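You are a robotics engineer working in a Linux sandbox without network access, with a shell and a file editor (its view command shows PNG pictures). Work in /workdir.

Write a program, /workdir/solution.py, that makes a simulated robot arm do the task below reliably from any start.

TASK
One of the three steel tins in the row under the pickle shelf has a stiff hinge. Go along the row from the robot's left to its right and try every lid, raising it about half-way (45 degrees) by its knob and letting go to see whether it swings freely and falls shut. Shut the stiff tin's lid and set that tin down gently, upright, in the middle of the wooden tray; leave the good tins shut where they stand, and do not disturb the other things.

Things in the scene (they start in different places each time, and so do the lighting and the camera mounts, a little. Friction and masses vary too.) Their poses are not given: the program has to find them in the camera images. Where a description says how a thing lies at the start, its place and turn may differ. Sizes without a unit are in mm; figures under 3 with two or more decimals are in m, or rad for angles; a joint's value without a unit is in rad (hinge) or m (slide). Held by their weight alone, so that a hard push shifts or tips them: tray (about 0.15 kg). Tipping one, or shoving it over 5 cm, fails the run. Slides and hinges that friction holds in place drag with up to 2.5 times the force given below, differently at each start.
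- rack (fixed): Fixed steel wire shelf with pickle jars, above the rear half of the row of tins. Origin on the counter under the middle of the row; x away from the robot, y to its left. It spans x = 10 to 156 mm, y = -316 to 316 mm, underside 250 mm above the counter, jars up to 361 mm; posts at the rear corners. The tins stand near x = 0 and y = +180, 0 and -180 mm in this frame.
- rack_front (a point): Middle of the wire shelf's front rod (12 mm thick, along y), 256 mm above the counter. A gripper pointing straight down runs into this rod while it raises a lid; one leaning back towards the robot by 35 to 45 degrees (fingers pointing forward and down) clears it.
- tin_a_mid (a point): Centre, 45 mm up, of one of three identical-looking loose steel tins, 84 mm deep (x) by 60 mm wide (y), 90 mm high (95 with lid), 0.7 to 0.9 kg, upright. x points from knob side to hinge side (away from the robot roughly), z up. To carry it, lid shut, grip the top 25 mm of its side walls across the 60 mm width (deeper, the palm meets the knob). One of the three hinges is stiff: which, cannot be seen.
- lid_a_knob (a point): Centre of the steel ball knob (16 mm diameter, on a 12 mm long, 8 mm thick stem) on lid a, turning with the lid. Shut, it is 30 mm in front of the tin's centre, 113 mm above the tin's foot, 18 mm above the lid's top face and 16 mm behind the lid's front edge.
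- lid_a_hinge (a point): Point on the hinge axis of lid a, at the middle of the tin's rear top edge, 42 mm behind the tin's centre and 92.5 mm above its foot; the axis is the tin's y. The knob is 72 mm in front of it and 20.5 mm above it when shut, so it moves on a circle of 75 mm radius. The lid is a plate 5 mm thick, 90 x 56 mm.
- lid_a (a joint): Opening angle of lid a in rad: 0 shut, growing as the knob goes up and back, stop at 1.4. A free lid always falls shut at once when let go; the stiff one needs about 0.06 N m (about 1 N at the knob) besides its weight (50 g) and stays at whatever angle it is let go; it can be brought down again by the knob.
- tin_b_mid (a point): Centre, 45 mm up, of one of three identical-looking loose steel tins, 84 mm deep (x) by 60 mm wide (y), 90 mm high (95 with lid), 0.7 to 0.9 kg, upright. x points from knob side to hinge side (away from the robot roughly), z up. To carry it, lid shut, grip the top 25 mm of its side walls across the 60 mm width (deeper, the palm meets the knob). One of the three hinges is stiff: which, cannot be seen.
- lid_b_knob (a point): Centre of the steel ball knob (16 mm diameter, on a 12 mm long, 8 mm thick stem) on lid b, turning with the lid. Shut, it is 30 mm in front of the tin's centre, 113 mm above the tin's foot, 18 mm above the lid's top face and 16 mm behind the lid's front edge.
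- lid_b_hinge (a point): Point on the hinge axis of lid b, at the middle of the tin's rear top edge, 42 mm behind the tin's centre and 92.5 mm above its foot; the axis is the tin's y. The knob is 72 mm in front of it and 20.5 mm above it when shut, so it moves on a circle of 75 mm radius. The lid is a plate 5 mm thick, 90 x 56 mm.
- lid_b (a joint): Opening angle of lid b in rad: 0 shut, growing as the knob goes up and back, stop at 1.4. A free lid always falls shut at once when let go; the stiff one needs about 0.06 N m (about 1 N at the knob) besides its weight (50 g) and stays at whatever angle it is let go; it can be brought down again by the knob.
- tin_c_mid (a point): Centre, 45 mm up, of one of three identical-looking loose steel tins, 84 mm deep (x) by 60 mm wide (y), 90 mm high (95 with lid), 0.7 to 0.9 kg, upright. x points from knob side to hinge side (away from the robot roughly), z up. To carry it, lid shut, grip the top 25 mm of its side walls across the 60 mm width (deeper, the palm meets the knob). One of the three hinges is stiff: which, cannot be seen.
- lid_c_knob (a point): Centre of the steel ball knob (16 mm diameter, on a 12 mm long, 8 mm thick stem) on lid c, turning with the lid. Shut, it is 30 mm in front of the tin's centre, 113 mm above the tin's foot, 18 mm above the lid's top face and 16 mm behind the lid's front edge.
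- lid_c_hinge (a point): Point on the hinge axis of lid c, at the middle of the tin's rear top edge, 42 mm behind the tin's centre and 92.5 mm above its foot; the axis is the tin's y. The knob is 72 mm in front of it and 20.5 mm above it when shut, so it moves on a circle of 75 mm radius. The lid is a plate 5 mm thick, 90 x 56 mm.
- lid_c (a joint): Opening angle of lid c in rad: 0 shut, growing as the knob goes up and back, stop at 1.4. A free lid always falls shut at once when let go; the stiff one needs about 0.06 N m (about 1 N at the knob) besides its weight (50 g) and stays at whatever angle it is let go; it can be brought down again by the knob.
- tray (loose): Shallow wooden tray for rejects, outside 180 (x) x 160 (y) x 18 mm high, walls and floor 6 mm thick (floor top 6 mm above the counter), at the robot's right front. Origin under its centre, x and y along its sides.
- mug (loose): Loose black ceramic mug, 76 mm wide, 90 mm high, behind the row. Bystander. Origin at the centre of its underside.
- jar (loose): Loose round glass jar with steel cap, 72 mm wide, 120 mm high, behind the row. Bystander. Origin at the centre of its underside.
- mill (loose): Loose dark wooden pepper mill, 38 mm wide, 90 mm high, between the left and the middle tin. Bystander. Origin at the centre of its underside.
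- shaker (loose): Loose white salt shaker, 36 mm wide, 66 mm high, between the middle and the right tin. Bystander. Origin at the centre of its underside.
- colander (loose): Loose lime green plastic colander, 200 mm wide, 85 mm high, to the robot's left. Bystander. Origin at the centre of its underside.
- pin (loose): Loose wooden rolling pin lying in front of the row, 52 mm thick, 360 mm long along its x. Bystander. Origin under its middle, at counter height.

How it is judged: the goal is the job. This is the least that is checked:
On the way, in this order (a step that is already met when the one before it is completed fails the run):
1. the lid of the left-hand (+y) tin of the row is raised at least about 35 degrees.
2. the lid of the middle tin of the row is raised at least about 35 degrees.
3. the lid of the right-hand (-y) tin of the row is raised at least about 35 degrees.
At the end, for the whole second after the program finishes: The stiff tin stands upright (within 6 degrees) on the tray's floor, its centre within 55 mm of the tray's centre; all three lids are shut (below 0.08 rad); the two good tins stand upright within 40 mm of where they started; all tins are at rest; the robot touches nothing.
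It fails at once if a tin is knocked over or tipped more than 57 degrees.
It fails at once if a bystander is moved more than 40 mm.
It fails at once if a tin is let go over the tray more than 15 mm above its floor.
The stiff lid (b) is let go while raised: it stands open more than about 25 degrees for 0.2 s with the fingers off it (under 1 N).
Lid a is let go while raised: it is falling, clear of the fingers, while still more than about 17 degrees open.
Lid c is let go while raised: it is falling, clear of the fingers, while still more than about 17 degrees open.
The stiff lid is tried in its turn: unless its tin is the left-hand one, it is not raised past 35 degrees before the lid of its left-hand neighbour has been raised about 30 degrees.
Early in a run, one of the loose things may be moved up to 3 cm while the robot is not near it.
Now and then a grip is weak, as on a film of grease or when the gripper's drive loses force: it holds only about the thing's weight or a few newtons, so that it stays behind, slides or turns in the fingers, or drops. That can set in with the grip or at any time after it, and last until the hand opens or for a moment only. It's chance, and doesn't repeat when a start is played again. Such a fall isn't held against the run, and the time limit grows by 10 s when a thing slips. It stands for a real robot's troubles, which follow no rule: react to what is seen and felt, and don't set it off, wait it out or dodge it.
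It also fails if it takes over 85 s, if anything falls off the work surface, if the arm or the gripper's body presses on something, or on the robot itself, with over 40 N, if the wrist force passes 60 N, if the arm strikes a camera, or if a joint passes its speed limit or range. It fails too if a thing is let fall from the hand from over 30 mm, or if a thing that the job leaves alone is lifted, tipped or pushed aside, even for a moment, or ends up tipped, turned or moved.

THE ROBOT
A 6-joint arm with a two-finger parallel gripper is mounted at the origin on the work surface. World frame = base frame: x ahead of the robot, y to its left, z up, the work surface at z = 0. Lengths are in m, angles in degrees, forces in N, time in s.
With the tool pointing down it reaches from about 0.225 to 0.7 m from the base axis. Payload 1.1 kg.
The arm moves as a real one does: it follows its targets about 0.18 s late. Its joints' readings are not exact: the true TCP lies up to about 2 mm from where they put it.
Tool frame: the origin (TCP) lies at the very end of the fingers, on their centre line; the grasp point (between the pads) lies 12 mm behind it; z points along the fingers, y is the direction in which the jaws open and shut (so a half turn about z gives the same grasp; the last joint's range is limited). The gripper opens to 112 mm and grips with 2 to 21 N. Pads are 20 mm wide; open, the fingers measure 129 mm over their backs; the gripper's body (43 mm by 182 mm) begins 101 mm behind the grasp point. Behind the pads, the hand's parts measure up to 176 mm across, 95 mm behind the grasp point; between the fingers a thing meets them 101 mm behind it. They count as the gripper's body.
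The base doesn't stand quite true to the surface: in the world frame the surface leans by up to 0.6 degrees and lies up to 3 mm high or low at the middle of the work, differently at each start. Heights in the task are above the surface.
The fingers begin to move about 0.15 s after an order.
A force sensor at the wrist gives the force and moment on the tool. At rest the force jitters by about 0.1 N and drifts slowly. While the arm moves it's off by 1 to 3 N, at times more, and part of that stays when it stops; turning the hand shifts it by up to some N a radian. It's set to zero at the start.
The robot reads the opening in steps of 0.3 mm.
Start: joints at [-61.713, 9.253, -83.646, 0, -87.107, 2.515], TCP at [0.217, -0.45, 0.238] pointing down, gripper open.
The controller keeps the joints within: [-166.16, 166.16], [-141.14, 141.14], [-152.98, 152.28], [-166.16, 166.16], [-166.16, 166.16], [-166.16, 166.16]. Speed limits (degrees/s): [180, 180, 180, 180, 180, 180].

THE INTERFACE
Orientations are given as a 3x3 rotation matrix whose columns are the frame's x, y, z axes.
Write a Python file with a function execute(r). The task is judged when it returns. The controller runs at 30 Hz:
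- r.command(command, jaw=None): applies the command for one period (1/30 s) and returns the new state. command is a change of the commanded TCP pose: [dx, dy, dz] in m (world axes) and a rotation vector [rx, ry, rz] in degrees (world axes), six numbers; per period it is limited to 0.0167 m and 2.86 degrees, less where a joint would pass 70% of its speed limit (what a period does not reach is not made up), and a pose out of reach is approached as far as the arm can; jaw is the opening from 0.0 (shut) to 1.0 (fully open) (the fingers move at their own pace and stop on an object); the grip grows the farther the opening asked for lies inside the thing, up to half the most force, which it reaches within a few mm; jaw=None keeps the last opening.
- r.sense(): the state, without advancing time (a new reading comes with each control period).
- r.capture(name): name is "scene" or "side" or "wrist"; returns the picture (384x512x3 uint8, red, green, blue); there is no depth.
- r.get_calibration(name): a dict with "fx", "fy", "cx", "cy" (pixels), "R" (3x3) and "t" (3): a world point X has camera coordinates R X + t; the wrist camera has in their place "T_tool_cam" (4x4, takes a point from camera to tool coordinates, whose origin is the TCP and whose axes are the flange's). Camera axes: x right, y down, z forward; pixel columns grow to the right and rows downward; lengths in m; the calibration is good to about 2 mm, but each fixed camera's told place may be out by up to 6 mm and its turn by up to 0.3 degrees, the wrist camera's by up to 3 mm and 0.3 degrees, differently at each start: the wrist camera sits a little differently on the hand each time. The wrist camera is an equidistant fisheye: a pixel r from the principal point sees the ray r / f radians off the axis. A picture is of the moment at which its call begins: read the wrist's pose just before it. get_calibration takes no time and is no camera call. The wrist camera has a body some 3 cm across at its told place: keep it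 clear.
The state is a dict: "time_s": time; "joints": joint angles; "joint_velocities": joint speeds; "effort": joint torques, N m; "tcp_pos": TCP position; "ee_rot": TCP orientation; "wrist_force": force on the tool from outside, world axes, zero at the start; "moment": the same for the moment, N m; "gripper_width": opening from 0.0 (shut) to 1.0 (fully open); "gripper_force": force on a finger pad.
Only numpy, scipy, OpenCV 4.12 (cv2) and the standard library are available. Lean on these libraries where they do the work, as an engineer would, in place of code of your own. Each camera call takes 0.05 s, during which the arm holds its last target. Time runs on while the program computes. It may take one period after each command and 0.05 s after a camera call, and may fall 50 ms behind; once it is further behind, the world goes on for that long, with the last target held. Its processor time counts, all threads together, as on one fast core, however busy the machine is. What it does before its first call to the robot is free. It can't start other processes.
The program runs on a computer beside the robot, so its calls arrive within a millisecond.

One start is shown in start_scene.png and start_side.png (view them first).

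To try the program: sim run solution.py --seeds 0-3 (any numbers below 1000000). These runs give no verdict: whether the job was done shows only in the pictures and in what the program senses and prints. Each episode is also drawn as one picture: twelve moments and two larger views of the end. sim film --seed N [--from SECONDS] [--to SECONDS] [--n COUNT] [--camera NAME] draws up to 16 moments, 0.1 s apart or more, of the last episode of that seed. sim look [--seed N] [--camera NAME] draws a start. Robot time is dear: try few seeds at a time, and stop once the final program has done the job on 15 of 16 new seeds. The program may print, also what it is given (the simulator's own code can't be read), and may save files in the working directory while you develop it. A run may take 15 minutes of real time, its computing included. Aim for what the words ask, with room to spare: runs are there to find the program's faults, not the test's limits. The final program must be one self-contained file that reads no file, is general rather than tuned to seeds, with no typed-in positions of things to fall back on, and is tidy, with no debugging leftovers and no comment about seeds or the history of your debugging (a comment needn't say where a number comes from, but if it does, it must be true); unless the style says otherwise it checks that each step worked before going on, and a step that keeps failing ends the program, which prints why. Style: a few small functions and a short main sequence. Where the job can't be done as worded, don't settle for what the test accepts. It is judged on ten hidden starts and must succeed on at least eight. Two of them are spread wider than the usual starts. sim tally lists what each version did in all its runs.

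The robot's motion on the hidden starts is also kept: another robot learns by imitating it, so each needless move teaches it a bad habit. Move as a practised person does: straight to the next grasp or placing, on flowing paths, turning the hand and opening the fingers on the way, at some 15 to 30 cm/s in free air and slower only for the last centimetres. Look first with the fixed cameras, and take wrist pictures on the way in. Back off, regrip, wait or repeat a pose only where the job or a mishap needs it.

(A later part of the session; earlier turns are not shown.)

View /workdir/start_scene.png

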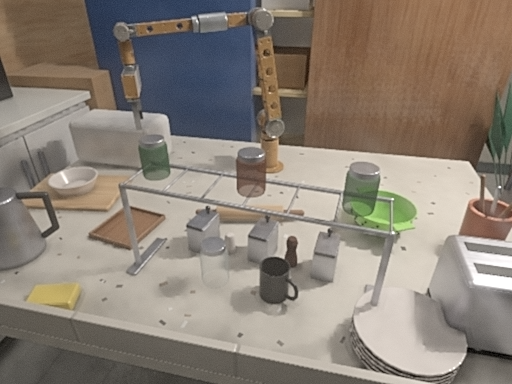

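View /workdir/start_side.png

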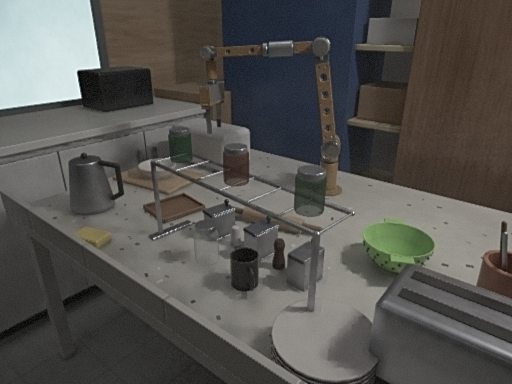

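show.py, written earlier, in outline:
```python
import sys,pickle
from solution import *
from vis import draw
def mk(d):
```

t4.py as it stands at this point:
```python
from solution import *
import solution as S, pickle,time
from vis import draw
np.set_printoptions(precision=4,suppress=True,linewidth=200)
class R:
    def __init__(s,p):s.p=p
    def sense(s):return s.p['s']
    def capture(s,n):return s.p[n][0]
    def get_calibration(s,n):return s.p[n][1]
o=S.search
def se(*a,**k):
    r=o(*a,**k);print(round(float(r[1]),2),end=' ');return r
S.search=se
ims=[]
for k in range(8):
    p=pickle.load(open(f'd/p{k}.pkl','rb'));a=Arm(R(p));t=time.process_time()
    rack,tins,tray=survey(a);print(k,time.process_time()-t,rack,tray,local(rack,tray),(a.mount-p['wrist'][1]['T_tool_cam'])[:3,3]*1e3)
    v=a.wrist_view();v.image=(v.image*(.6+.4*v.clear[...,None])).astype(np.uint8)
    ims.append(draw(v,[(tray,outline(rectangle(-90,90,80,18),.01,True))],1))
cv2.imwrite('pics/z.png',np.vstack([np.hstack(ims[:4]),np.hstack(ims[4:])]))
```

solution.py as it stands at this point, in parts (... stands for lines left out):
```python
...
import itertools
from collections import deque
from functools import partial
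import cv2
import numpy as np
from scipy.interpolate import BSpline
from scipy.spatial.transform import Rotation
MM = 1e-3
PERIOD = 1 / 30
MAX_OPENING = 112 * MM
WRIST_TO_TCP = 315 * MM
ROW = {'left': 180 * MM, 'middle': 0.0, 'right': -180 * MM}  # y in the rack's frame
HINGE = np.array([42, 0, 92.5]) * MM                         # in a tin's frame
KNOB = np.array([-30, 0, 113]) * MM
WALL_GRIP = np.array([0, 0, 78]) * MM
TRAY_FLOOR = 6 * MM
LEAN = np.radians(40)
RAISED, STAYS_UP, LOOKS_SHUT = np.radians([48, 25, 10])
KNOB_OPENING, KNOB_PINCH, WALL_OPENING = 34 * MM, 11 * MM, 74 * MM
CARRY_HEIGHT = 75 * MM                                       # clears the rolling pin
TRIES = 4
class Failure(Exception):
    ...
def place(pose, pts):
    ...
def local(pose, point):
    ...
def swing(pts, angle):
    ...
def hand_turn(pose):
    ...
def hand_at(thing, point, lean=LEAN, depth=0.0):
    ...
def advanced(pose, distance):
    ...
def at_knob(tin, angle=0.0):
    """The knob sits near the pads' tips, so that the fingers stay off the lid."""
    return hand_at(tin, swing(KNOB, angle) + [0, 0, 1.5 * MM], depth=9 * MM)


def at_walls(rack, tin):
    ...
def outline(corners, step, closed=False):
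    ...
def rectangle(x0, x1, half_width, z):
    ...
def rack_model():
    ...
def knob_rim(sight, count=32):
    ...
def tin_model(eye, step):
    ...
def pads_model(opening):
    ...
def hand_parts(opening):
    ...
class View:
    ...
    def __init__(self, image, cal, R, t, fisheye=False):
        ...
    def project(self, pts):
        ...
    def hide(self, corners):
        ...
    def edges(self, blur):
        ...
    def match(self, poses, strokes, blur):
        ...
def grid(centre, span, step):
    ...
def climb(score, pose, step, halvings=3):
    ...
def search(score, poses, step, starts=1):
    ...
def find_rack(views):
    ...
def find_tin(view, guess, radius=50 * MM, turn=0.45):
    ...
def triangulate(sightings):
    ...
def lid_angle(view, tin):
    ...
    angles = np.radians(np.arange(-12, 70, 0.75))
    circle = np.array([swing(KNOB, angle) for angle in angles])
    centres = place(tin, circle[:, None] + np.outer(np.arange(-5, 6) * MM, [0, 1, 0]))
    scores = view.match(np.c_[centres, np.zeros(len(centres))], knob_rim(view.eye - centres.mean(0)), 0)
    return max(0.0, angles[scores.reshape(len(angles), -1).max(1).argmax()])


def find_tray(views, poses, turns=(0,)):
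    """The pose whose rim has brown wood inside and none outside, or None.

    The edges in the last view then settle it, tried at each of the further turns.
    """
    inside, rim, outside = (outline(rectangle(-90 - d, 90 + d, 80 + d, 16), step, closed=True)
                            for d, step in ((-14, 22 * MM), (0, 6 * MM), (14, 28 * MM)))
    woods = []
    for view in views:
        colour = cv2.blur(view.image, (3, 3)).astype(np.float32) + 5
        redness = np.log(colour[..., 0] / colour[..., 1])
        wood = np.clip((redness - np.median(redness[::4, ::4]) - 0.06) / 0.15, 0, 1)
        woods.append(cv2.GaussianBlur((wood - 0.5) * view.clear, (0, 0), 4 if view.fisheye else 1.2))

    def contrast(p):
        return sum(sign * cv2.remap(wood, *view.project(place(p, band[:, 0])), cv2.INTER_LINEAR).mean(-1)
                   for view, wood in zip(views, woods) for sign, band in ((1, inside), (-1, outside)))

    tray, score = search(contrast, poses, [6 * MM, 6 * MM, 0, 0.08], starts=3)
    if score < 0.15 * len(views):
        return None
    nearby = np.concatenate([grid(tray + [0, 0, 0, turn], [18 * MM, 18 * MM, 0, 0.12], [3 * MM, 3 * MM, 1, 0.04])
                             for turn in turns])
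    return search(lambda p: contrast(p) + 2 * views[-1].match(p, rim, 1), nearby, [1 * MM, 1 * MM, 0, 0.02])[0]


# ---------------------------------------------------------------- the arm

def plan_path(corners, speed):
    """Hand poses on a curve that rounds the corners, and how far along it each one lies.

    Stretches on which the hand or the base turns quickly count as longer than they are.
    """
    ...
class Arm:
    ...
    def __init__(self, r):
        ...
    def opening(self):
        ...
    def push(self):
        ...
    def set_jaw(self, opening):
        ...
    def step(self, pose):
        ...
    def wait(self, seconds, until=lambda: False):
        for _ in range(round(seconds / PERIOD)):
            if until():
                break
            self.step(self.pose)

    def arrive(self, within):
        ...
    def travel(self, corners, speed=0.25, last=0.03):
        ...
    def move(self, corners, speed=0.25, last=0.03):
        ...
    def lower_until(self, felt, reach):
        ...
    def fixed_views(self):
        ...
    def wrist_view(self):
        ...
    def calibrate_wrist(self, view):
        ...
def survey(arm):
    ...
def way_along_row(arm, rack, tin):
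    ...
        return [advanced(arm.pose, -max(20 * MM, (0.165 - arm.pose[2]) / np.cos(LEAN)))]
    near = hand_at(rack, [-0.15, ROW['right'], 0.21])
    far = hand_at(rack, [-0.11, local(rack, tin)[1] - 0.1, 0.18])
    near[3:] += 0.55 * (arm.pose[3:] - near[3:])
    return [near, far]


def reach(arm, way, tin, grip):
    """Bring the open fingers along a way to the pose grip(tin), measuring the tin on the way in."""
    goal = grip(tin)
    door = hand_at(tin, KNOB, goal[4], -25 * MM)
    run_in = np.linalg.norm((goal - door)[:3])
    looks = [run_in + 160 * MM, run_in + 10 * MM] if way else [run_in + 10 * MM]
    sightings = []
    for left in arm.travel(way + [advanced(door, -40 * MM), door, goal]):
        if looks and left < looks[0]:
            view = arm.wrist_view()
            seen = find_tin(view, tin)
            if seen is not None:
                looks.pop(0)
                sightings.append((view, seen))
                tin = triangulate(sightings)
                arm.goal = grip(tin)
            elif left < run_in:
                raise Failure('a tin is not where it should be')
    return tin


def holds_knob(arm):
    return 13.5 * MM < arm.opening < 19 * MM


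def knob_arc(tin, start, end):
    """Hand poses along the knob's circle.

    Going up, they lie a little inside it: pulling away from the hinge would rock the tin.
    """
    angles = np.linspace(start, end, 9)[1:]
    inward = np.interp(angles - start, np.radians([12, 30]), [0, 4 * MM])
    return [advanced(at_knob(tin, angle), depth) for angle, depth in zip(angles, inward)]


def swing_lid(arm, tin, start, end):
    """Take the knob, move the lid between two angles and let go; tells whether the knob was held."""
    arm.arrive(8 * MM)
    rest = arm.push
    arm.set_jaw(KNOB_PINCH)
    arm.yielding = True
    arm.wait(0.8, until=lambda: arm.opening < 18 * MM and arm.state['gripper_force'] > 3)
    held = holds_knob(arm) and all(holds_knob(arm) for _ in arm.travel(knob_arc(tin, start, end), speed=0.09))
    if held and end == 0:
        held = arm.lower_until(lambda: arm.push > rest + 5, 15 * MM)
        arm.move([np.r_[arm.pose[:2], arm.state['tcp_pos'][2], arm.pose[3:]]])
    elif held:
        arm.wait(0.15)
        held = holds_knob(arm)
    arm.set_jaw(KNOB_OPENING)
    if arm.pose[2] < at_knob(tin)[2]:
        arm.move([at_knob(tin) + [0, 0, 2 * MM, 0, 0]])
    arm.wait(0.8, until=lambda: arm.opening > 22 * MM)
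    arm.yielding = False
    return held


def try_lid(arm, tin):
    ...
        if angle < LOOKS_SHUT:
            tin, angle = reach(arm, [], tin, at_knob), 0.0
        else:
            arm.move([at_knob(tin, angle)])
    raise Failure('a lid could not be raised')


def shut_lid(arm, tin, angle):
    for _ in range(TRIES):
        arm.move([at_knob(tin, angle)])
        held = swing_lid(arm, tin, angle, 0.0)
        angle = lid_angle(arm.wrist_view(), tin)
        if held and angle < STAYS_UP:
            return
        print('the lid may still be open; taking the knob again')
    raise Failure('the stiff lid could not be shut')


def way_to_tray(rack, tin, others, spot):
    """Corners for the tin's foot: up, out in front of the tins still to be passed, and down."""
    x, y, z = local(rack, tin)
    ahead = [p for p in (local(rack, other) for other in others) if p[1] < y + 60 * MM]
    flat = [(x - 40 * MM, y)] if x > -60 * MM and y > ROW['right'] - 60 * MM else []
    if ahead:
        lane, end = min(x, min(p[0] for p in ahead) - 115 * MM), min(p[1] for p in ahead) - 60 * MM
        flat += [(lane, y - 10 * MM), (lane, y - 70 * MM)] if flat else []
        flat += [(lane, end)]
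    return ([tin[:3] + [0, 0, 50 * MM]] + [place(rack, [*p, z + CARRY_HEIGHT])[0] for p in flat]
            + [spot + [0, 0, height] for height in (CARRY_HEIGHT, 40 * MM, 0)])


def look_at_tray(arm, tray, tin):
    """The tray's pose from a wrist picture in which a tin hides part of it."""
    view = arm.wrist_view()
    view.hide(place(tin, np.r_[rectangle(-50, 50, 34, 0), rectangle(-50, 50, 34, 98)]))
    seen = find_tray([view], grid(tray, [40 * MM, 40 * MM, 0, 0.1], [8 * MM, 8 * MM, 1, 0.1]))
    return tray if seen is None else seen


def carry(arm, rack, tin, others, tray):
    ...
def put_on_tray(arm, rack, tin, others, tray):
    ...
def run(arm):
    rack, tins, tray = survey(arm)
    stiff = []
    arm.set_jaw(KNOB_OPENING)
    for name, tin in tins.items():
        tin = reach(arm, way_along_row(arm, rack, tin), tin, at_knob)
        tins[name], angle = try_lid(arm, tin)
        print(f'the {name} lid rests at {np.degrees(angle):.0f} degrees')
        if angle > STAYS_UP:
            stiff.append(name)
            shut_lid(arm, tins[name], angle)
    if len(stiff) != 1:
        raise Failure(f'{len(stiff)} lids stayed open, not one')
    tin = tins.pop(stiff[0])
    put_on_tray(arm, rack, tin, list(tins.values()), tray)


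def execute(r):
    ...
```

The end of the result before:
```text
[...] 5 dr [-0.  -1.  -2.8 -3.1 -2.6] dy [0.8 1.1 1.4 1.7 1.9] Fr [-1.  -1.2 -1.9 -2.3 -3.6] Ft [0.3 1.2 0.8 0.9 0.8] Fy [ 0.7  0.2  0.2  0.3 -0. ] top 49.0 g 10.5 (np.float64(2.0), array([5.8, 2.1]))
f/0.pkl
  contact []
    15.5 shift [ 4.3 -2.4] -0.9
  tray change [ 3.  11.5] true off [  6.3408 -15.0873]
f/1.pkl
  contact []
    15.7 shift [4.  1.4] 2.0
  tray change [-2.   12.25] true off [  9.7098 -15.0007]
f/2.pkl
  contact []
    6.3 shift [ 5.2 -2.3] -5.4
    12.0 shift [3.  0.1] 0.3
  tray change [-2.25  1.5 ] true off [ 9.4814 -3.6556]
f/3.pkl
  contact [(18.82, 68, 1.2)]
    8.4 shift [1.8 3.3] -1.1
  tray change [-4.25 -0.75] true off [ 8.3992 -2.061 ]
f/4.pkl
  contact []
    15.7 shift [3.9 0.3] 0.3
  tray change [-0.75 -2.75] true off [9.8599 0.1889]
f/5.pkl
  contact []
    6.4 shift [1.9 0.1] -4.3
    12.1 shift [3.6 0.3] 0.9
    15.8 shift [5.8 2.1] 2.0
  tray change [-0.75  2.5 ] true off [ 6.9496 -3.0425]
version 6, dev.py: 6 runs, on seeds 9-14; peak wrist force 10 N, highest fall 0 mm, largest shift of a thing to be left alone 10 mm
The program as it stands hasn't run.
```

```bash
cd /workdir; cat > trk.py <<'E'
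from show import *
import glob,sys
np.set_printoptions(precision=1)
for f in sorted(glob.glob(sys.argv[1]+'/*.pkl'))[:int(sys.argv[2])]:
    ev,log,m=pickle.load(open(f,'rb'))
    V=[(e[1],mk(e[3][0] if e[0]!='find_tray' else e[3][0][0])) for e in ev[2:]]
    T={}
    for e in ev:
        if e[0]=='lid_angle': T.setdefault(tuple(e[3][1]),(e[1],e[5]>.4))
    for tin,(t0,st) in T.items():
        tin=np.array(tin);o=''
        for t,v in V:
            e=local(tin,v.eye)
            if abs(e[1])>.23 or (st and t>t0-.1 and t<t0+1) or t<t0-4 or(st and t>18): continue
            q=find_tin(v,tin,.015,.15)
            if q is not None: d=local(tin,q)*1e3;o+=f" {'*' if t>=t0 else ''}({d[0]:.0f},{d[1]:.0f},{np.degrees(q[3]-tin[3]):.1f})"
        print(f,'S' if st else ' ',o)
E
python3 trk.py old 8; python3 trk.py f 3
```

```text
old/0.pkl    (-1,1,1.1) (-0,0,0.3) *(-1,-2,-2.9) *(-1,-0,0.3) *(-2,-1,0.9) *(-2,-2,-0.0) *(-2,-2,0.9)
old/0.pkl    (2,-2,0.6) (1,-1,-0.3) (-0,-0,-0.3) *(2,0,-1.4) *(2,-0,-2.3) *(1,-1,-1.1) *(1,-3,-1.7) *(0,-2,-2.0)
old/0.pkl S  (1,-0,0.3) (1,-1,0.0) (-0,-0,-0.6) *(4,-0,-0.6)
old/1.pkl    (0,-0,-0.9) (0,0,0.0) *(2,-2,-3.2) *(2,-1,0.0) *(1,-1,0.3) *(1,-3,-1.4) *(1,-3,-0.9)
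old/1.pkl    (1,-1,0.6) (1,-0,0.3) (-0,0,0.3) *(1,-1,-3.2) *(1,0,-0.9) *(-0,-0,-1.1) *(-0,-1,-2.6) *(-0,-2,-1.7)
old/1.pkl S  (1,-0,2.0) (1,0,1.4) (0,0,0.3) *(3,-0,0.3)
old/2.pkl    (-0,0,0.0) (-0,-1,-0.9) *(1,-1,-2.6) *(1,0,-1.1) *(-0,-0,-0.9) *(-0,-2,-0.9) *(-1,-1,-1.1) *(-1,-1,-0.9) *(-1,-1,-0.9)
old/2.pkl S  (2,-1,-0.3) (1,-1,-0.6) (-0,0,0.3) *(2,0,-1.1) *(2,0,-1.1) *(2,-2,-0.9) *(2,-3,-1.1) *(2,-3,-1.4) *(2,-0,-1.1)
old/2.pkl    (1,3,1.7) (1,1,2.9) (0,0,-0.0) *(1,0,-3.2) *(1,2,-0.6) *(2,2,0.3) *(0,2,-0.6) *(-3,-0,-0.6)
old/3.pkl S  (-0,0,0.0) (-0,0,0.6) *(2,2,-0.9) *(2,3,-1.4) *(2,3,-1.7) *(2,3,-2.0) *(2,3,-2.0) *(2,2,-2.6) *(2,2,-1.1)
old/3.pkl    (-0,0,0.6) (0,-1,-1.4) (0,-1,-2.0) *(2,1,0.0) *(2,1,-0.6) *(1,-1,-0.6) *(1,-1,-0.9) *(2,1,0.3) *(2,0,-1.7)
old/3.pkl    (0,0,2.3) (0,1,2.3) (0,-0,-0.3) *(0,4,-0.6) *(2,3,0.0) *(2,3,-2.0) *(1,3,-0.3)
old/4.pkl    (-0,0,0.3) (0,0,0.3) *(2,-3,-2.6) *(1,-1,0.9) *(0,-1,1.4) *(1,-3,1.1) *(0,-3,1.4)
old/4.pkl    (1,-2,-0.3) (1,-1,-0.6) (0,0,0.9) *(0,0,-4.0) *(0,2,-2.3) *(-0,2,-2.6) *(-1,0,-2.6) *(-1,0,-2.6)
old/4.pkl S  (1,-1,-1.1) (1,-1,-0.9) (-0,-0,-0.3) *(3,-1,-1.7)
old/5.pkl    (1,0,0.6) (0,0,0.0) *(1,-2,-3.4) *(1,-1,0.0) *(1,-2,0.9) *(1,-3,0.3) *(1,-3,0.3)
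old/5.pkl    (1,0,0.0) (0,-1,-0.6) (0,0,0.0) *(2,-0,-4.0) *(1,0,-0.9) *(2,-1,-0.9) *(2,-2,-0.9) *(2,-1,-1.7)
old/5.pkl S  (1,1,0.9) (0,-0,0.3) (-0,-0,-0.3) *(3,1,-0.9)
old/6.pkl    (-0,-1,-0.9) (-0,-0,-0.3) *(1,-4,-4.6) *(1,-2,-0.3) *(0,-3,-0.3) *(0,-3,-0.9) *(-1,-2,0.0) *(-0,-3,-0.6) *(0,-2,-0.3)
old/6.pkl S  (2,2,2.9) (0,1,2.3) (0,-0,-0.6) *(3,3,1.4) *(4,1,0.9) *(3,-3,0.3) *(4,-2,0.3) *(3,0,0.0) *(4,3,1.1)
old/6.pkl    (0,2,3.2) (1,1,2.9) (-0,0,0.0) *(-0,4,-5.2) *(-1,6,-4.0) *(1,7,-2.3) *(0,4,-4.9) *(-1,6,-2.0)
old/7.pkl S  (-1,2,3.7) (0,-0,-0.3) *(1,3,-0.6) *(2,1,-0.6) *(3,-1,2.6) *(2,2,2.3) *(1,-0,2.0) *(1,4,2.3) *(2,6,0.3)
old/7.pkl    (-0,5,1.7) (-1,1,2.3) (-0,1,1.1) *(2,1,1.7) *(1,-0,3.4) *(1,-4,2.3) *(2,-1,1.7) *(1,4,0.3) *(2,7,3.2)
old/7.pkl    (1,4,3.2) (-0,2,3.4) (0,0,0.0) *(3,2,3.4) *(1,6,2.6) *(0,-2,2.9) *(-4,-4,4.0)
f/0.pkl    (-0,0,-0.3) (-0,0,0.0) *(6,3,2.3) *(6,1,-0.3) *(5,2,-0.3) *(5,-1,-0.9) *(5,-1,-0.3)
f/0.pkl    (1,-0,-0.6) (1,-1,-0.6) (0,0,0.0) *(7,1,-4.3) *(7,2,-2.9) *(6,2,-2.9) *(6,-0,-3.7) *(6,1,-3.2)
f/0.pkl S  (2,0,1.1) (1,-1,-0.6) (-0,0,0.3) *(4,-2,-0.9)
f/1.pkl    (-0,-0,0.0) (0,0,0.0) *(7,5,0.6) *(6,4,-2.0) *(6,4,-2.0) *(6,4,-2.0) *(6,3,-2.3)
f/1.pkl    (1,-1,-0.9) (1,-1,-0.6) (0,0,0.0) *(7,0,-2.0) *(7,1,-1.7) *(7,0,-1.7) *(7,1,-2.0) *(7,1,-1.7)
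f/1.pkl S  (0,1,1.4) (0,1,1.7) (0,-0,-0.3) *(4,1,2.0)
f/2.pkl    (-0,-1,-1.1) (0,-0,-0.3) *(5,-2,-5.4) *(5,-1,-0.9) *(4,-2,-1.1) *(5,-2,-1.7) *(4,-1,-0.9) *(4,-3,-1.4) *(4,-1,-1.1)
f/2.pkl S  (2,2,0.0) (0,0,0.9) (0,-0,-0.3) *(3,0,0.3) *(3,-1,0.3) *(3,-6,-0.3) *(3,-5,-0.3) *(3,-2,-0.3) *(3,0,0.6)
f/2.pkl    (1,3,3.2) (1,2,3.2) (0,0,0.0) *(7,-1,3.4) *(12,-5,4.0) *(8,1,4.0) *(7,-2,1.4) *(5,-1,4.0)
```

```bash
cd /workdir; cat > lat.py <<'E'
from show import *
import glob,sys
np.set_printoptions(precision=1)
for f in sorted(glob.glob('old/*.pkl'))[:8]+sorted(glob.glob('f/*.pkl')):
    ev,log,m=pickle.load(open(f,'rb'))
    TT=np.array([l[2]['time_s'] for l in log]);cam=np.array([l[2]['tcp_pos']+l[2]['ee_rot']@[0.02,0,0.03] for l in log])
    V=[(e[1],mk(e[3][0])) for e in ev[2:] if e[0]!='find_tray']
    T={}
    for e in ev:
        if e[0]=='lid_angle': T.setdefault(tuple(e[3][1]),(e[1],e[5]>.4))
    A=[];b=[]
    for j,(tin,(t0,st)) in enumerate(T.items()):
        tin=np.array(tin)
        for t,v in V:
            e=local(tin,v.eye)
            if abs(e[1])>.23 or (st and t>t0-.1 and t<t0+1) or t<t0-6 or(st and t>18): continue
            q=find_tin(v,tin,.015,.15)
            if q is None: continue
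            i=np.searchsorted(TT,t+1e-4)-1;vel=(cam[i]-cam[i-1])/(TT[i]-TT[i-1])
            k=place(q,KNOB)[0];s=(k-v.eye)/(k-v.eye)[2];vv=vel-s*vel[2]
            for ax in (0,1):
                r=np.zeros(16);r[j*4+2*(t>=t0)+ax]=1;r[12+j]=-s[ax];r[15]=vv[ax];A.append(r);b.append((k-place(tin,KNOB)[0])[ax]*1e3)
    A=np.array(A);x=np.linalg.lstsq(A,b,rcond=None)[0]
    z=np.array([t[2] for t in T])*1e3
    print(f,'tau ms',x[15].round(1),'z used',z,'z all views',z+x[12:15],'rms',(A@x-b).std().round(2),'mean',V[1][1].image.mean().round())
E
python3 lat.py
```

```text
old/0.pkl tau ms -3.4 z used [1.7 2.7 2.2] z all views [0.1 1.4 1.5] rms 0.55 mean 125.0
old/1.pkl tau ms -2.4 z used [3.9 1.9 0.6] z all views [2.7 0.7 0.9] rms 0.41 mean 125.0
old/2.pkl tau ms -2.1 z used [3.9 3.3 1.2] z all views [ 2.9  0.5 -1.3] rms 0.63 mean 117.0
old/3.pkl tau ms -0.9 z used [ 0.1 -0.5 -4. ] z all views [ 1.2 -1.8 -3.8] rms 0.34 mean 122.0
old/4.pkl tau ms -3.4 z used [3.1 0.3 0.3] z all views [ 0.6 -0.3 -0.5] rms 0.46 mean 135.0
old/5.pkl tau ms 1.8 z used [1.3 0.1 0. ] z all views [-1.7 -1.4 -0.2] rms 0.42 mean 117.0
old/6.pkl tau ms 3.5 z used [-2.3 -1.1 -2.6] z all views [-3.6 -3.9 -2.9] rms 0.52 mean 125.0
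old/7.pkl tau ms 10.3 z used [-4.8 -2.2  0.7] z all views [-7.4 -4.7 -4.4] rms 0.76 mean 122.0
f/0.pkl tau ms -2.6 z used [2.7 0.9 1.2] z all views [ 0.5 -0.1  0.7] rms 0.45 mean 135.0
f/1.pkl tau ms 0.1 z used [-0.1 -0.9  0.1] z all views [-0.4 -0.6  0.2] rms 0.25 mean 125.0
f/2.pkl tau ms 1.8 z used [-2.  -0.7 -1.4] z all views [-3.7 -4.6 -2.4] rms 1.06 mean 125.0
f/3.pkl tau ms 8.6 z used [-4.  -3.8  0.4] z all views [-7.2 -5.3 -4.9] rms 0.89 mean 122.0
f/4.pkl tau ms -0.1 z used [-1.3 -1.4 -0.4] z all views [-2.4 -1.2 -0.3] rms 0.26 mean 128.0
f/5.pkl tau ms 0.3 z used [-1.  -0.6 -0.8] z all views [-0.6 -1.7 -1.1] rms 0.32 mean 136.0
```

```bash
cd /workdir; cat > tr.py <<'E'
from show import *
import glob
rows=[]
for f in sys.argv[1:]:
    ev,log,m=load(f);E=[e for e in ev if e[0]=='find_tray'];M=outline(rectangle(-90,90,80,16),.008,True)
    print(E[0][5],E[-1][5])
    rows.append(np.hstack([draw(mk(E[0][3][0][-1]),[(E[0][5],M)],1),draw(mk(E[-1][3][0][-1]),[(E[-1][5],M)],1),draw(mk([e for e in ev if e[0]=='find_tin'][-1][3][0]),[(E[-1][5],M)],1)]))
cv2.imwrite('pics/z.png',np.vstack(rows))
E
python3 tr.py 0 1 2 3
```

View /workdir/pics/z.png

```text
[ 0.3845 -0.2692  0.     -0.19  ] [ 0.3938 -0.3047  0.     -0.195 ]
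[ 0.3365 -0.2637  0.     -0.2192] [ 0.322  -0.2687  0.     -0.1992]
[ 0.502 -0.285  0.    -0.13 ] [ 0.52   -0.2805  0.     -0.125 ]
[ 0.3283 -0.2793  0.     -0.1742] [ 0.3238 -0.2553  0.     -0.1742]
```

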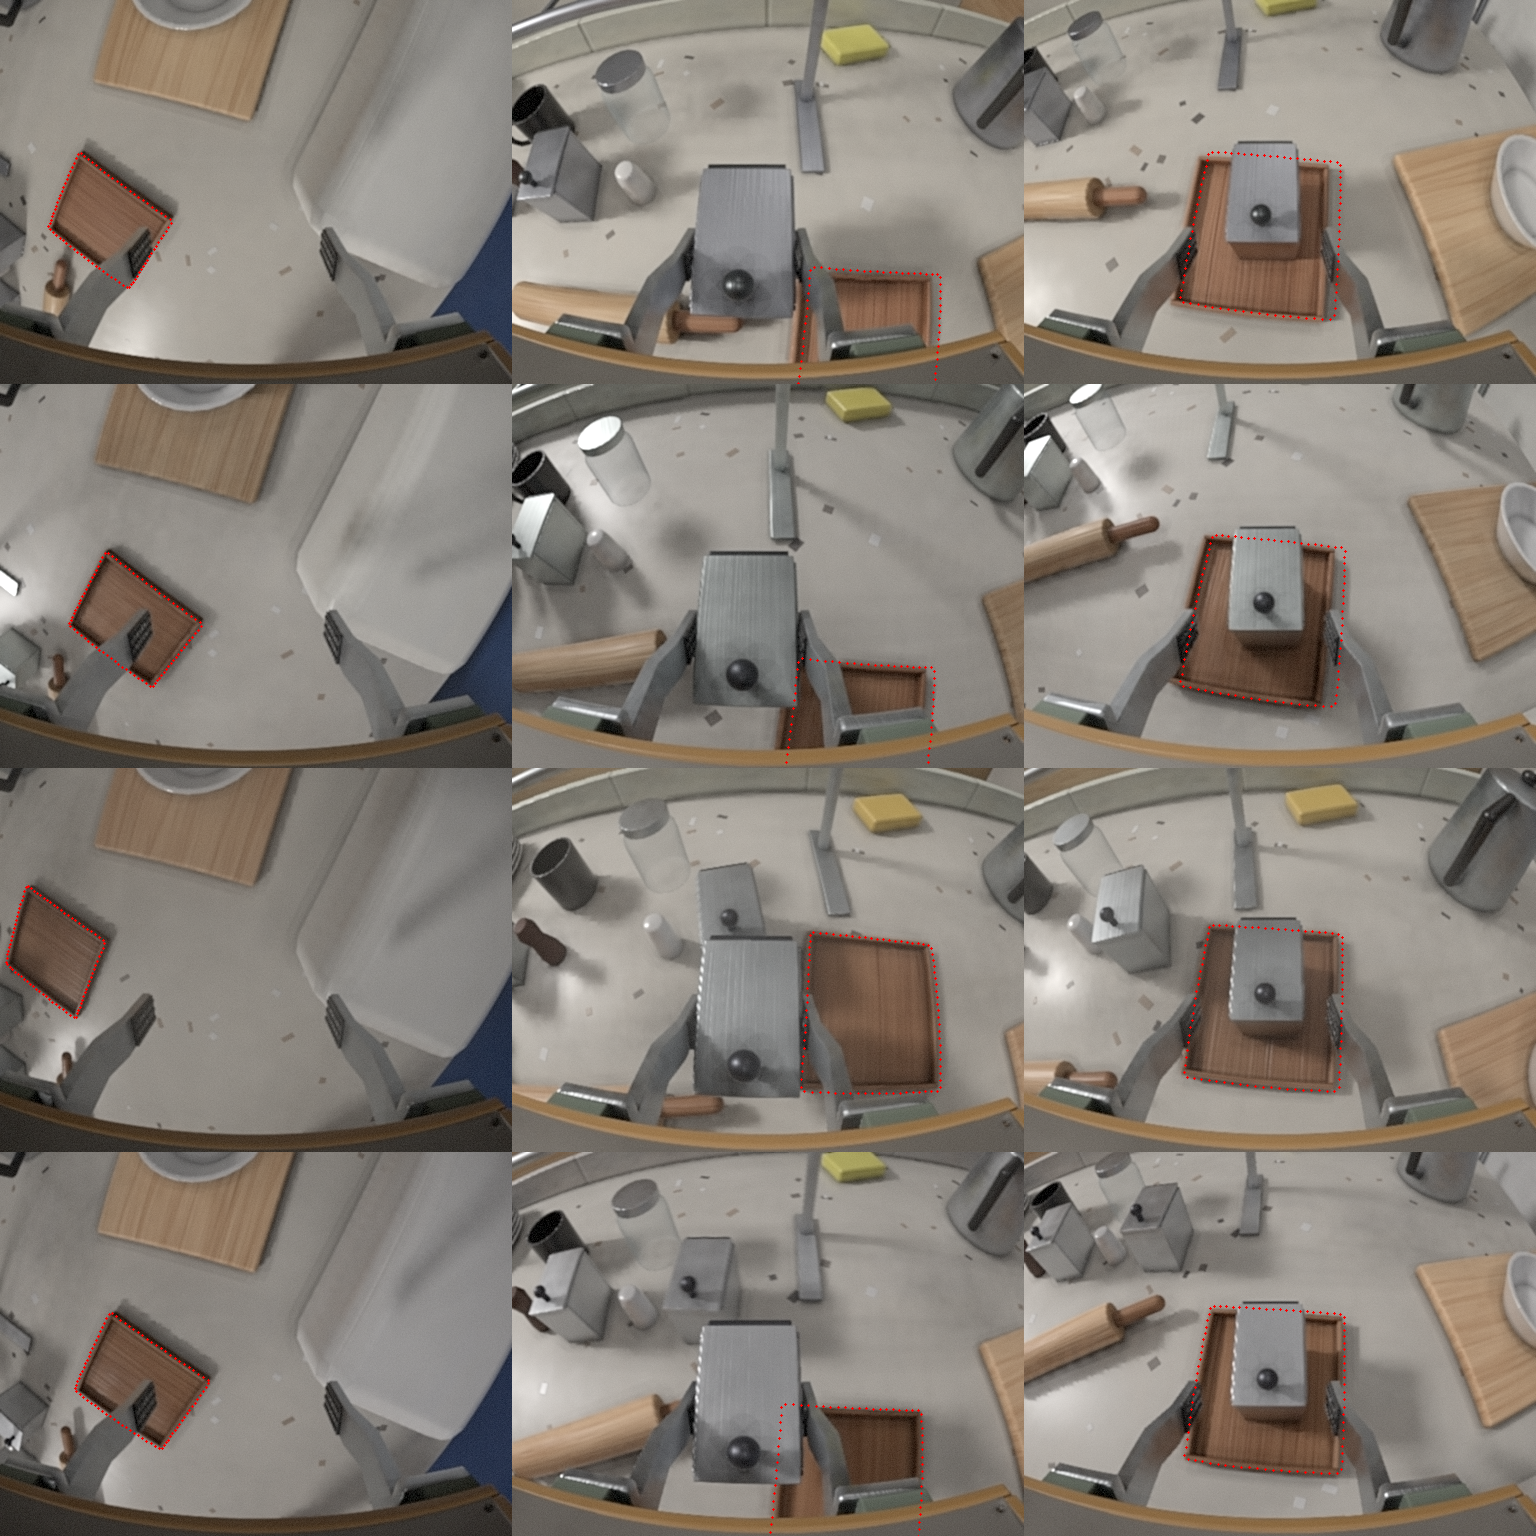

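```bash
cd /workdir; python3 - <<'E'
s=open('solution.py').read()
def rep(a,b):
    global s
    assert a in s,a
    s=s.replace(a,b)
i=s.index('def find_tray');j=s.index('# ---------------------------------------------------------------- the arm')
s=s[:i]+'''def tray_contrast(view, band):
    """A score for tray poses: how much browner it is just inside the rim than just outside."""
    colour = cv2.blur(view.image, (3, 3)).astype(np.float32) + 5
    redness = np.log(colour[..., 0] / colour[..., 1])
    wood = np.clip((redness - np.median(redness[::4, ::4]) - 0.06) / 0.15, 0, 1)
    wood = cv2.GaussianBlur((wood - 0.5) * view.clear, (0, 0), band * (0.35 if view.fisheye else 0.09))
    inside, outside = (outline(rectangle(-90 - d, 90 + d, 80 + d, 9), band * 1.6 * MM, closed=True)[:, 0]
                       for d in (-band, band))

    def share(poses, pts):
        return cv2.remap(wood, *view.project(place(poses, pts)), cv2.INTER_LINEAR).mean(-1)

    return lambda poses: share(poses, inside) - share(poses, outside)


def find_tray(views, poses, turns=(0,)):
    """The best of the poses in all views, settled in the last view at each further turn; or None."""
    contrasts = [tray_contrast(view, 14) for view in views]
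    tray, score = search(lambda p: sum(c(p) for c in contrasts), poses, [6 * MM, 6 * MM, 0, 0.08], starts=3)
    if score < 0.1 * len(views):
        return None
    nearby = [grid(tray + [0, 0, 0, turn], [18 * MM, 18 * MM, 0, 0.12], [3 * MM, 3 * MM, 1, 0.04]) for turn in turns]
    return search(tray_contrast(views[-1], 5), np.concatenate(nearby), [1 * MM, 1 * MM, 0, 0.02])[0]


'''+s[j:]
i=s.index('def knob_arc');j=s.index('def swing_lid')
s=s[:i]+s[j:]
rep("    held = holds_knob(arm) and all(holds_knob(arm) for _ in arm.travel(knob_arc(tin, start, end), speed=0.09))","    arc = [at_knob(tin, angle) for angle in np.linspace(start, end, 9)[1:]]\n    held = holds_knob(arm) and all(holds_knob(arm) for _ in arm.travel(arc, speed=0.09))")
rep("[0, 0, 1.5 * MM], depth=9","[0, 0, 1 * MM], depth=9")
i=s.index('def reach');j=s.index('def holds_knob')
s=s[:i]+'''def reach(arm, way, tin, grip):
    """Bring the open fingers along a way to the pose grip(tin); returns the tin's measured pose.

    The tin is looked at from the side as it comes into view, and again just before the knob.
    """
    goal = grip(tin)
    door = hand_at(tin, KNOB, goal[4], -25 * MM)
    run_in = np.linalg.norm((goal - door)[:3])
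    sightings, near = [], False
    for left in arm.travel(way + [advanced(door, -40 * MM), door, goal]):
        in_view = abs(local(tin, arm.state['tcp_pos'])[1]) < 0.19
        if in_view and not sightings or left < run_in and not near:
            view = arm.wrist_view()
            seen = find_tin(view, tin)
            if seen is not None:
                sightings.append((view, seen))
                tin, near = triangulate(sightings), left < run_in
                arm.goal = grip(tin)
            elif left < run_in - 12 * MM:
                raise Failure('a tin is not where it should be')
    return tin


'''+s[j:]
open('solution.py','w').write(s)
E
cat > tr2.py <<'E'
from show import *
import solution as S,glob,time
np.set_printoptions(precision=1)
o=S.search;sc=[]
def se(*a,**k):
    r=o(*a,**k);sc.append(round(float(r[1]),2));return r
S.search=se
for f in sorted(glob.glob('old/*.pkl'))[:8]+sorted(glob.glob('f/*.pkl')):
    ev,log,m=pickle.load(open(f,'rb'));E=[e for e in ev if e[0]=='find_tray'];sc.clear()
    t0=find_tray([mk(v) for v in E[0][3][0]],E[0][3][1],(0,np.pi/2))
    G=grid(t0, [40 * MM, 40 * MM, 0, 0.1], [8 * MM, 8 * MM, 1, 0.1]);t=time.process_time()
    t1=find_tray([mk(E[-1][3][0][0])],G);t=time.process_time()-t
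    e=[e for e in ev if e[0]=='find_tin'][-1];v=mk(e[3][0]);tin=e[5]
    v.hide(place(tin, np.r_[rectangle(-50, 50, 34, 0), rectangle(-50, 50, 34, 98)]))
    t2=find_tray([v],G)
    print(f,sc,round(t,3),np.degrees([t0[3],t2[3]]),(t2-t0)[:2]*1e3,(t1-t2)[:2]*1e3)
E
python3 tr2.py;  OMP_NUM_THREADS=1 python3 t4.py
```

```text
old/0.pkl [1.78, 0.61, 0.4, 0.37, 0.61, 0.56] 0.064 [3.4 3.2] [18.8 -9.3] [ 1.7 -6. ]
old/1.pkl [2.04, 0.68, 0.41, 0.39, 0.59, 0.55] 0.049 [20.3 19.1] [26.  -5.2] [ 1.5 -5.5]
old/2.pkl [1.59, 0.49, 0.48, 0.44, 0.59, 0.61] 0.048 [-2.6 -3.7] [-12.2  -6.5] [ 1.  -1.8]
old/3.pkl [1.6, 0.5, 0.36, 0.34, 0.58, 0.55] 0.049 [17.4 17.7] [-22.  19.] [-1.3  0. ]
old/4.pkl [1.67, 0.56, 0.27, 0.26, 0.63, 0.59] 0.061 [ -9.2 -10. ] [  8.  -18.8] [ 0.3 -6. ]
old/5.pkl [1.79, 0.78, 0.41, 0.39, 0.55, 0.6] 0.062 [-0.3 -0.6] [16.7  1.5] [-1.5 -4.5]
old/6.pkl [1.96, 0.58, 0.61, 0.56, 0.55, 0.52] 0.048 [-6.5 -6.8] [21.7  9. ] [ 1.3 -5.7]
old/7.pkl [1.74, 0.72, 0.28, 0.28, 0.54, 0.56] 0.049 [-10. -10.] [-4.  27.2] [ 0.  -3.5]
f/0.pkl [1.67, 0.56, 0.27, 0.26, 0.63, 0.6] 0.05 [ -9.2 -10. ] [  7.8 -18.5] [ 0.5 -6.2]
f/1.pkl [1.74, 0.66, 0.21, 0.2, 0.63, 0.59] 0.048 [-12.3 -12. ] [-13.5  12. ] [ 1.5 -5. ]
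f/2.pkl [1.96, 0.58, 0.59, 0.54, 0.55, 0.51] 0.048 [-6.5 -6.8] [21.8  9. ] [ 1.2 -5.7]
f/3.pkl [1.74, 0.72, 0.27, 0.26, 0.63, 0.59] 0.062 [-10.   -9.7] [-5.  27.2] [ 1.3 -2.5]
f/4.pkl [1.5, 0.57, 0.18, 0.16, 0.48, 0.5] 0.048 [-4.3 -4.6] [22.5 -5.2] [-0.2 -0.5]
f/5.pkl [1.36, 0.48, 0.43, 0.39, 0.58, 0.55] 0.048 [-3.4 -4. ] [ -3.  -24.5] [ 0.3 -3.5]
0.74 1.83 0.7 0.67 0 0.22037955499999995 [ 0.5778  0.046   0.     -0.085 ] [ 0.36   -0.314   0.     -0.1392] [-0.1865 -0.3772  0.    ] [ 0.625 -1.75   0.875]
0.77 2.01 0.59 0.71 1 0.197225294 [0.5918 0.106  0.     0.095 ] [ 0.5055 -0.2238  0.      0.13  ] [-0.1172 -0.3201  0.    ] [1.  1.  0.5]
0.73 1.59 0.74 0.71 2 0.18950354700000005 [ 0.574  0.058  0.    -0.075] [ 0.3647 -0.3392  0.     -0.11  ] [-0.1789 -0.4118  0.    ] [ 1.625 -1.5   -0.375]
0.8 2.09 0.74 0.74 3 0.1860228719999999 [0.473 0.096 0.    0.015] [ 0.443  -0.33    0.     -0.1692] [-0.0364 -0.4255  0.    ] [-0.375 -1.     1.375]
0.8 1.78 0.61 0.72 4 0.18705021399999988 [ 0.6035  0.07    0.     -0.085 ] [ 0.462  -0.2742  0.      0.06  ] [-0.1118 -0.355   0.    ] [-1.    -1.    -2.375]
0.81 1.6 0.5 0.73 5 0.184844051 [ 0.5977  0.092   0.     -0.03  ] [ 0.4207 -0.259   0.      0.3042] [-0.1663 -0.3561  0.    ] [-2.5  -1.75 -1.5 ]
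0.81 2.04 0.68 0.73 6 0.191058505 [ 0.5818  0.058   0.     -0.015 ] [ 0.446  -0.3252  0.      0.3492] [-0.1301 -0.3852  0.    ] [-0.125 -1.875  2.125]
0.86 1.59 0.49 0.73 7 0.19237600499999985 [ 0.5797  0.098   0.     -0.04  ] [ 0.4277 -0.243   0.     -0.045 ] [-0.1382 -0.3468  0.    ] [ 0.125 -0.375  0.75 ]
```

```bash
cd /workdir; python3 - <<'E'
s=open('solution.py').read()
def rep(a,b):
    global s
    assert a in s,a
    s=s.replace(a,b)
i=s.index('def shut_lid');j=s.index('def way_to_tray')
s=s[:i]+'''def shut_lid(arm, tin, angle):
    """Bring the lid down until it is felt to sit on the tin; returns the tin's pose."""
    for _ in range(TRIES):
        arm.move([at_knob(tin, angle)])
        held = swing_lid(arm, tin, angle, 0.0)
        view = arm.wrist_view()
        angle = lid_angle(view, tin)
        if held and angle < STAYS_UP:
            seen = find_tin(view, tin, radius=10 * MM, turn=0.11)
            return tin if seen is None else seen
        print('the lid may still be open; taking the knob again')
    raise Failure('the stiff lid could not be shut')


'''+s[j:]
i=s.index('def look_at_tray');j=s.index('def run(')
s=s[:i]+'''def tray_beside(view, tin, tray):
    """The tray's pose near where it was, from a wrist picture in which the tin hides part of it."""
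    view.hide(place(tin, np.r_[rectangle(-50, 50, 34, 0), rectangle(-50, 50, 34, 98)]))
    return find_tray([view], grid(tray, [40 * MM, 40 * MM, 0, 0.1], [8 * MM, 8 * MM, 1, 0.1]))


def carry(arm, rack, tin, others, tray):
    """Grip the tin and set it down on the tray, stopping early if the grip fails.

    Returns the tin's pose when its weight was last felt, and the tray's pose.
    """
    arm.arrive(8 * MM)
    empty, offset, counter = arm.push, arm.pose[:3] - tin[:3], tin[2]
    arm.set_jaw(0)
    if not arm.wait(0.7, until=lambda: arm.state['gripper_force'] > 8):
        print('the grip on the tin is weak')
        return tin, tray
    corners = way_to_tray(rack, tin, others, np.r_[tray[:2], others[-1][2] + TRAY_FLOOR])
    look_at, weightless = 0.17, 0
    for left in arm.travel([np.r_[corner + offset, arm.pose[3:]] for corner in corners], speed=0.2):
        foot = np.r_[arm.state['tcp_pos'] - offset, tin[3]]
        tin, weightless = (tin, weightless + 1) if arm.push > empty - 3 else (foot, 0)
        if arm.opening < 50 * MM or weightless > 3 and foot[2] > counter + 20 * MM:
            print('the tin slipped out of the fingers')
            return tin, tray
        if weightless and left < 25 * MM:
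            break
        if not weightless and 50 * MM < left < look_at:
            seen = tray_beside(arm.wrist_view(), foot, tray)
            tray, look_at = (tray, left - 40 * MM) if seen is None else (seen, 0)
            arm.goal[:2] = tray[:2] + offset[:2]
    arm.yielding = True
    if not arm.lower_until(lambda: arm.push > empty - 4, 40 * MM):
        raise Failure('the tin did not come to rest on the tray')
    arm.yielding = False
    return np.r_[arm.state['tcp_pos'] - offset, tin[3]], tray


def let_go(arm, tin, tray, counter):
    """Open, draw back and see where the tin and the tray are."""
    arm.set_jaw(WALL_OPENING + 8 * MM)
    arm.wait(1.0, until=lambda: arm.opening > 67 * MM)
    on_tray = np.abs(local(tray, tin)[:2]).max() < 60 * MM
    tin = np.r_[tin[:2], counter + TRAY_FLOOR * on_tray, tin[3]]
    arm.move([hand_at(tin, KNOB, arm.pose[4], -40 * MM)], last=0.06)
    view = arm.wrist_view()
    tin = find_tin(view, tin, radius=70 * MM, turn=0.8)
    if tin is None:
        raise Failure('the stiff tin is no longer standing upright')
    seen = tray_beside(view, tin, tray) if on_tray else None
    return tin, tray if seen is None else seen


def put_on_tray(arm, rack, tin, others, tray):
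    """Move the tin to the middle of the tray, picking it up again if it ends anywhere else."""
    arm.set_jaw(WALL_OPENING)
    if abs(local(tin, arm.pose)[1]) < 20 * MM:
        arm.wait(0.6, until=lambda: arm.opening > 55 * MM)
        arm.move([at_walls(rack, tin)])
    else:
        tin = reach(arm, way_along_row(arm, rack, tin), tin, partial(at_walls, rack))
    for _ in range(TRIES):
        tin, tray = let_go(arm, *carry(arm, rack, tin, others, tray), counter=others[-1][2])
        miss = np.linalg.norm(tin[:2] - tray[:2])
        print(f"the stiff tin stands {miss / MM:.0f} mm from the tray's centre")
        if miss < 28 * MM:
            return
        grip = at_walls(rack, tin)
        arm.move([hand_at(tin, KNOB, grip[4], depth) for depth in (-35 * MM, 0)] + [grip])
    raise Failure('the stiff tin keeps slipping')


'''+s[j:]
rep("            shut_lid(arm, tins[name], angle)","            tins[name] = shut_lid(arm, tins[name], angle)")
rep('''        for _ in range(round(seconds / PERIOD)):
            if until():
                break
            self.step(self.pose)
''','''        """Hold the pose for a time or until a condition is met; tells whether it is."""
        for _ in range(round(seconds / PERIOD)):
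            if until():
                break
            self.step(self.pose)
        return until()
''')
open('solution.py','w').write(s)
E
cat > inj.py <<'E'

# ---- fault injection (development only): {grip number: (delay, duration)}
_oc=_R.command;_G={'n':0,'closed':False,'t':0}
def _cmd(s,c,j=None):
    t=s.r.sense()['time_s'];closed=j is not None and j<0.15
    if closed and not _G['closed']: _G['n']+=1;_G['t']=t
    _G['closed']=closed
    f=FAULTS.get(_G['n'])
    if closed and f and f[0]<=t-_G['t']<f[0]+f[1]: j=(0.0195 if j>0 else 0.062)/0.112
    return _oc(s,c,j)
_R.command=_cmd
E
t(){ (cat solution.py rec.py inj.py; echo "FAULTS=$2") > dev$1.py; sim run dev$1.py --seeds $1-$1 | grep -v '^1 run'; }
mv f/* old/
t 11 '{1:(0.6,0.35),3:(0.6,0.35),5:(0.7,0.3),8:(2.0,0.3)}'
t 13 '{5:(0.25,0.7),6:(1.9,0.3)}'
t 14 '{5:(1.75,0.3)}'
```

```text
seed 11: ran (34.78 s, 0.33 s of it while the program computed)
  peaks (forces smoothed over 0.04 s; joint_speed as a share of its limit): {'wrist_N': 10.16, 'joint_speed': 0.48}
  printed:
    the knob slipped; taking it again
    the left lid rests at 47 degrees
    the lid may still be open; taking the knob again
    the knob slipped; taking it again
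    the middle lid rests at 4 degrees
    the right lid rests at 3 degrees
    the tin slipped out of the fingers
    the stiff tin stands 373 mm from the tray's centre
    the stiff tin stands 9 mm from the tray's centre
    record 0
seed 11 drawn, picture: /workdir/pics/film_31_11.png
seed 13: ran (24.97 s, 0.29 s of it while the program computed)
  peaks (forces smoothed over 0.04 s; joint_speed as a share of its limit): {'wrist_N': 10.03, 'joint_speed': 0.52}
  printed:
    the left lid rests at 0 degrees
    the middle lid rests at 46 degrees
    the right lid rests at 2 degrees
    the tin slipped out of the fingers
    the stiff tin stands 407 mm from the tray's centre
    the tin slipped out of the fingers
    stopped: the stiff tin is no longer standing upright
    record 1
seed 13 drawn, picture: /workdir/pics/film_32_13.png
seed 14: ran (25.59 s, 0.31 s of it while the program computed)
  peaks (forces smoothed over 0.04 s; joint_speed as a share of its limit): {'wrist_N': 10.02, 'joint_speed': 0.41}
  printed:
    the left lid rests at 5 degrees
    the middle lid rests at 2 degrees
    the right lid rests at 48 degrees
    the tin slipped out of the fingers
    the stiff tin stands 47 mm from the tray's centre
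    the stiff tin stands 8 mm from the tray's centre
    record 2
seed 14 drawn, picture: /workdir/pics/film_33_14.png
```

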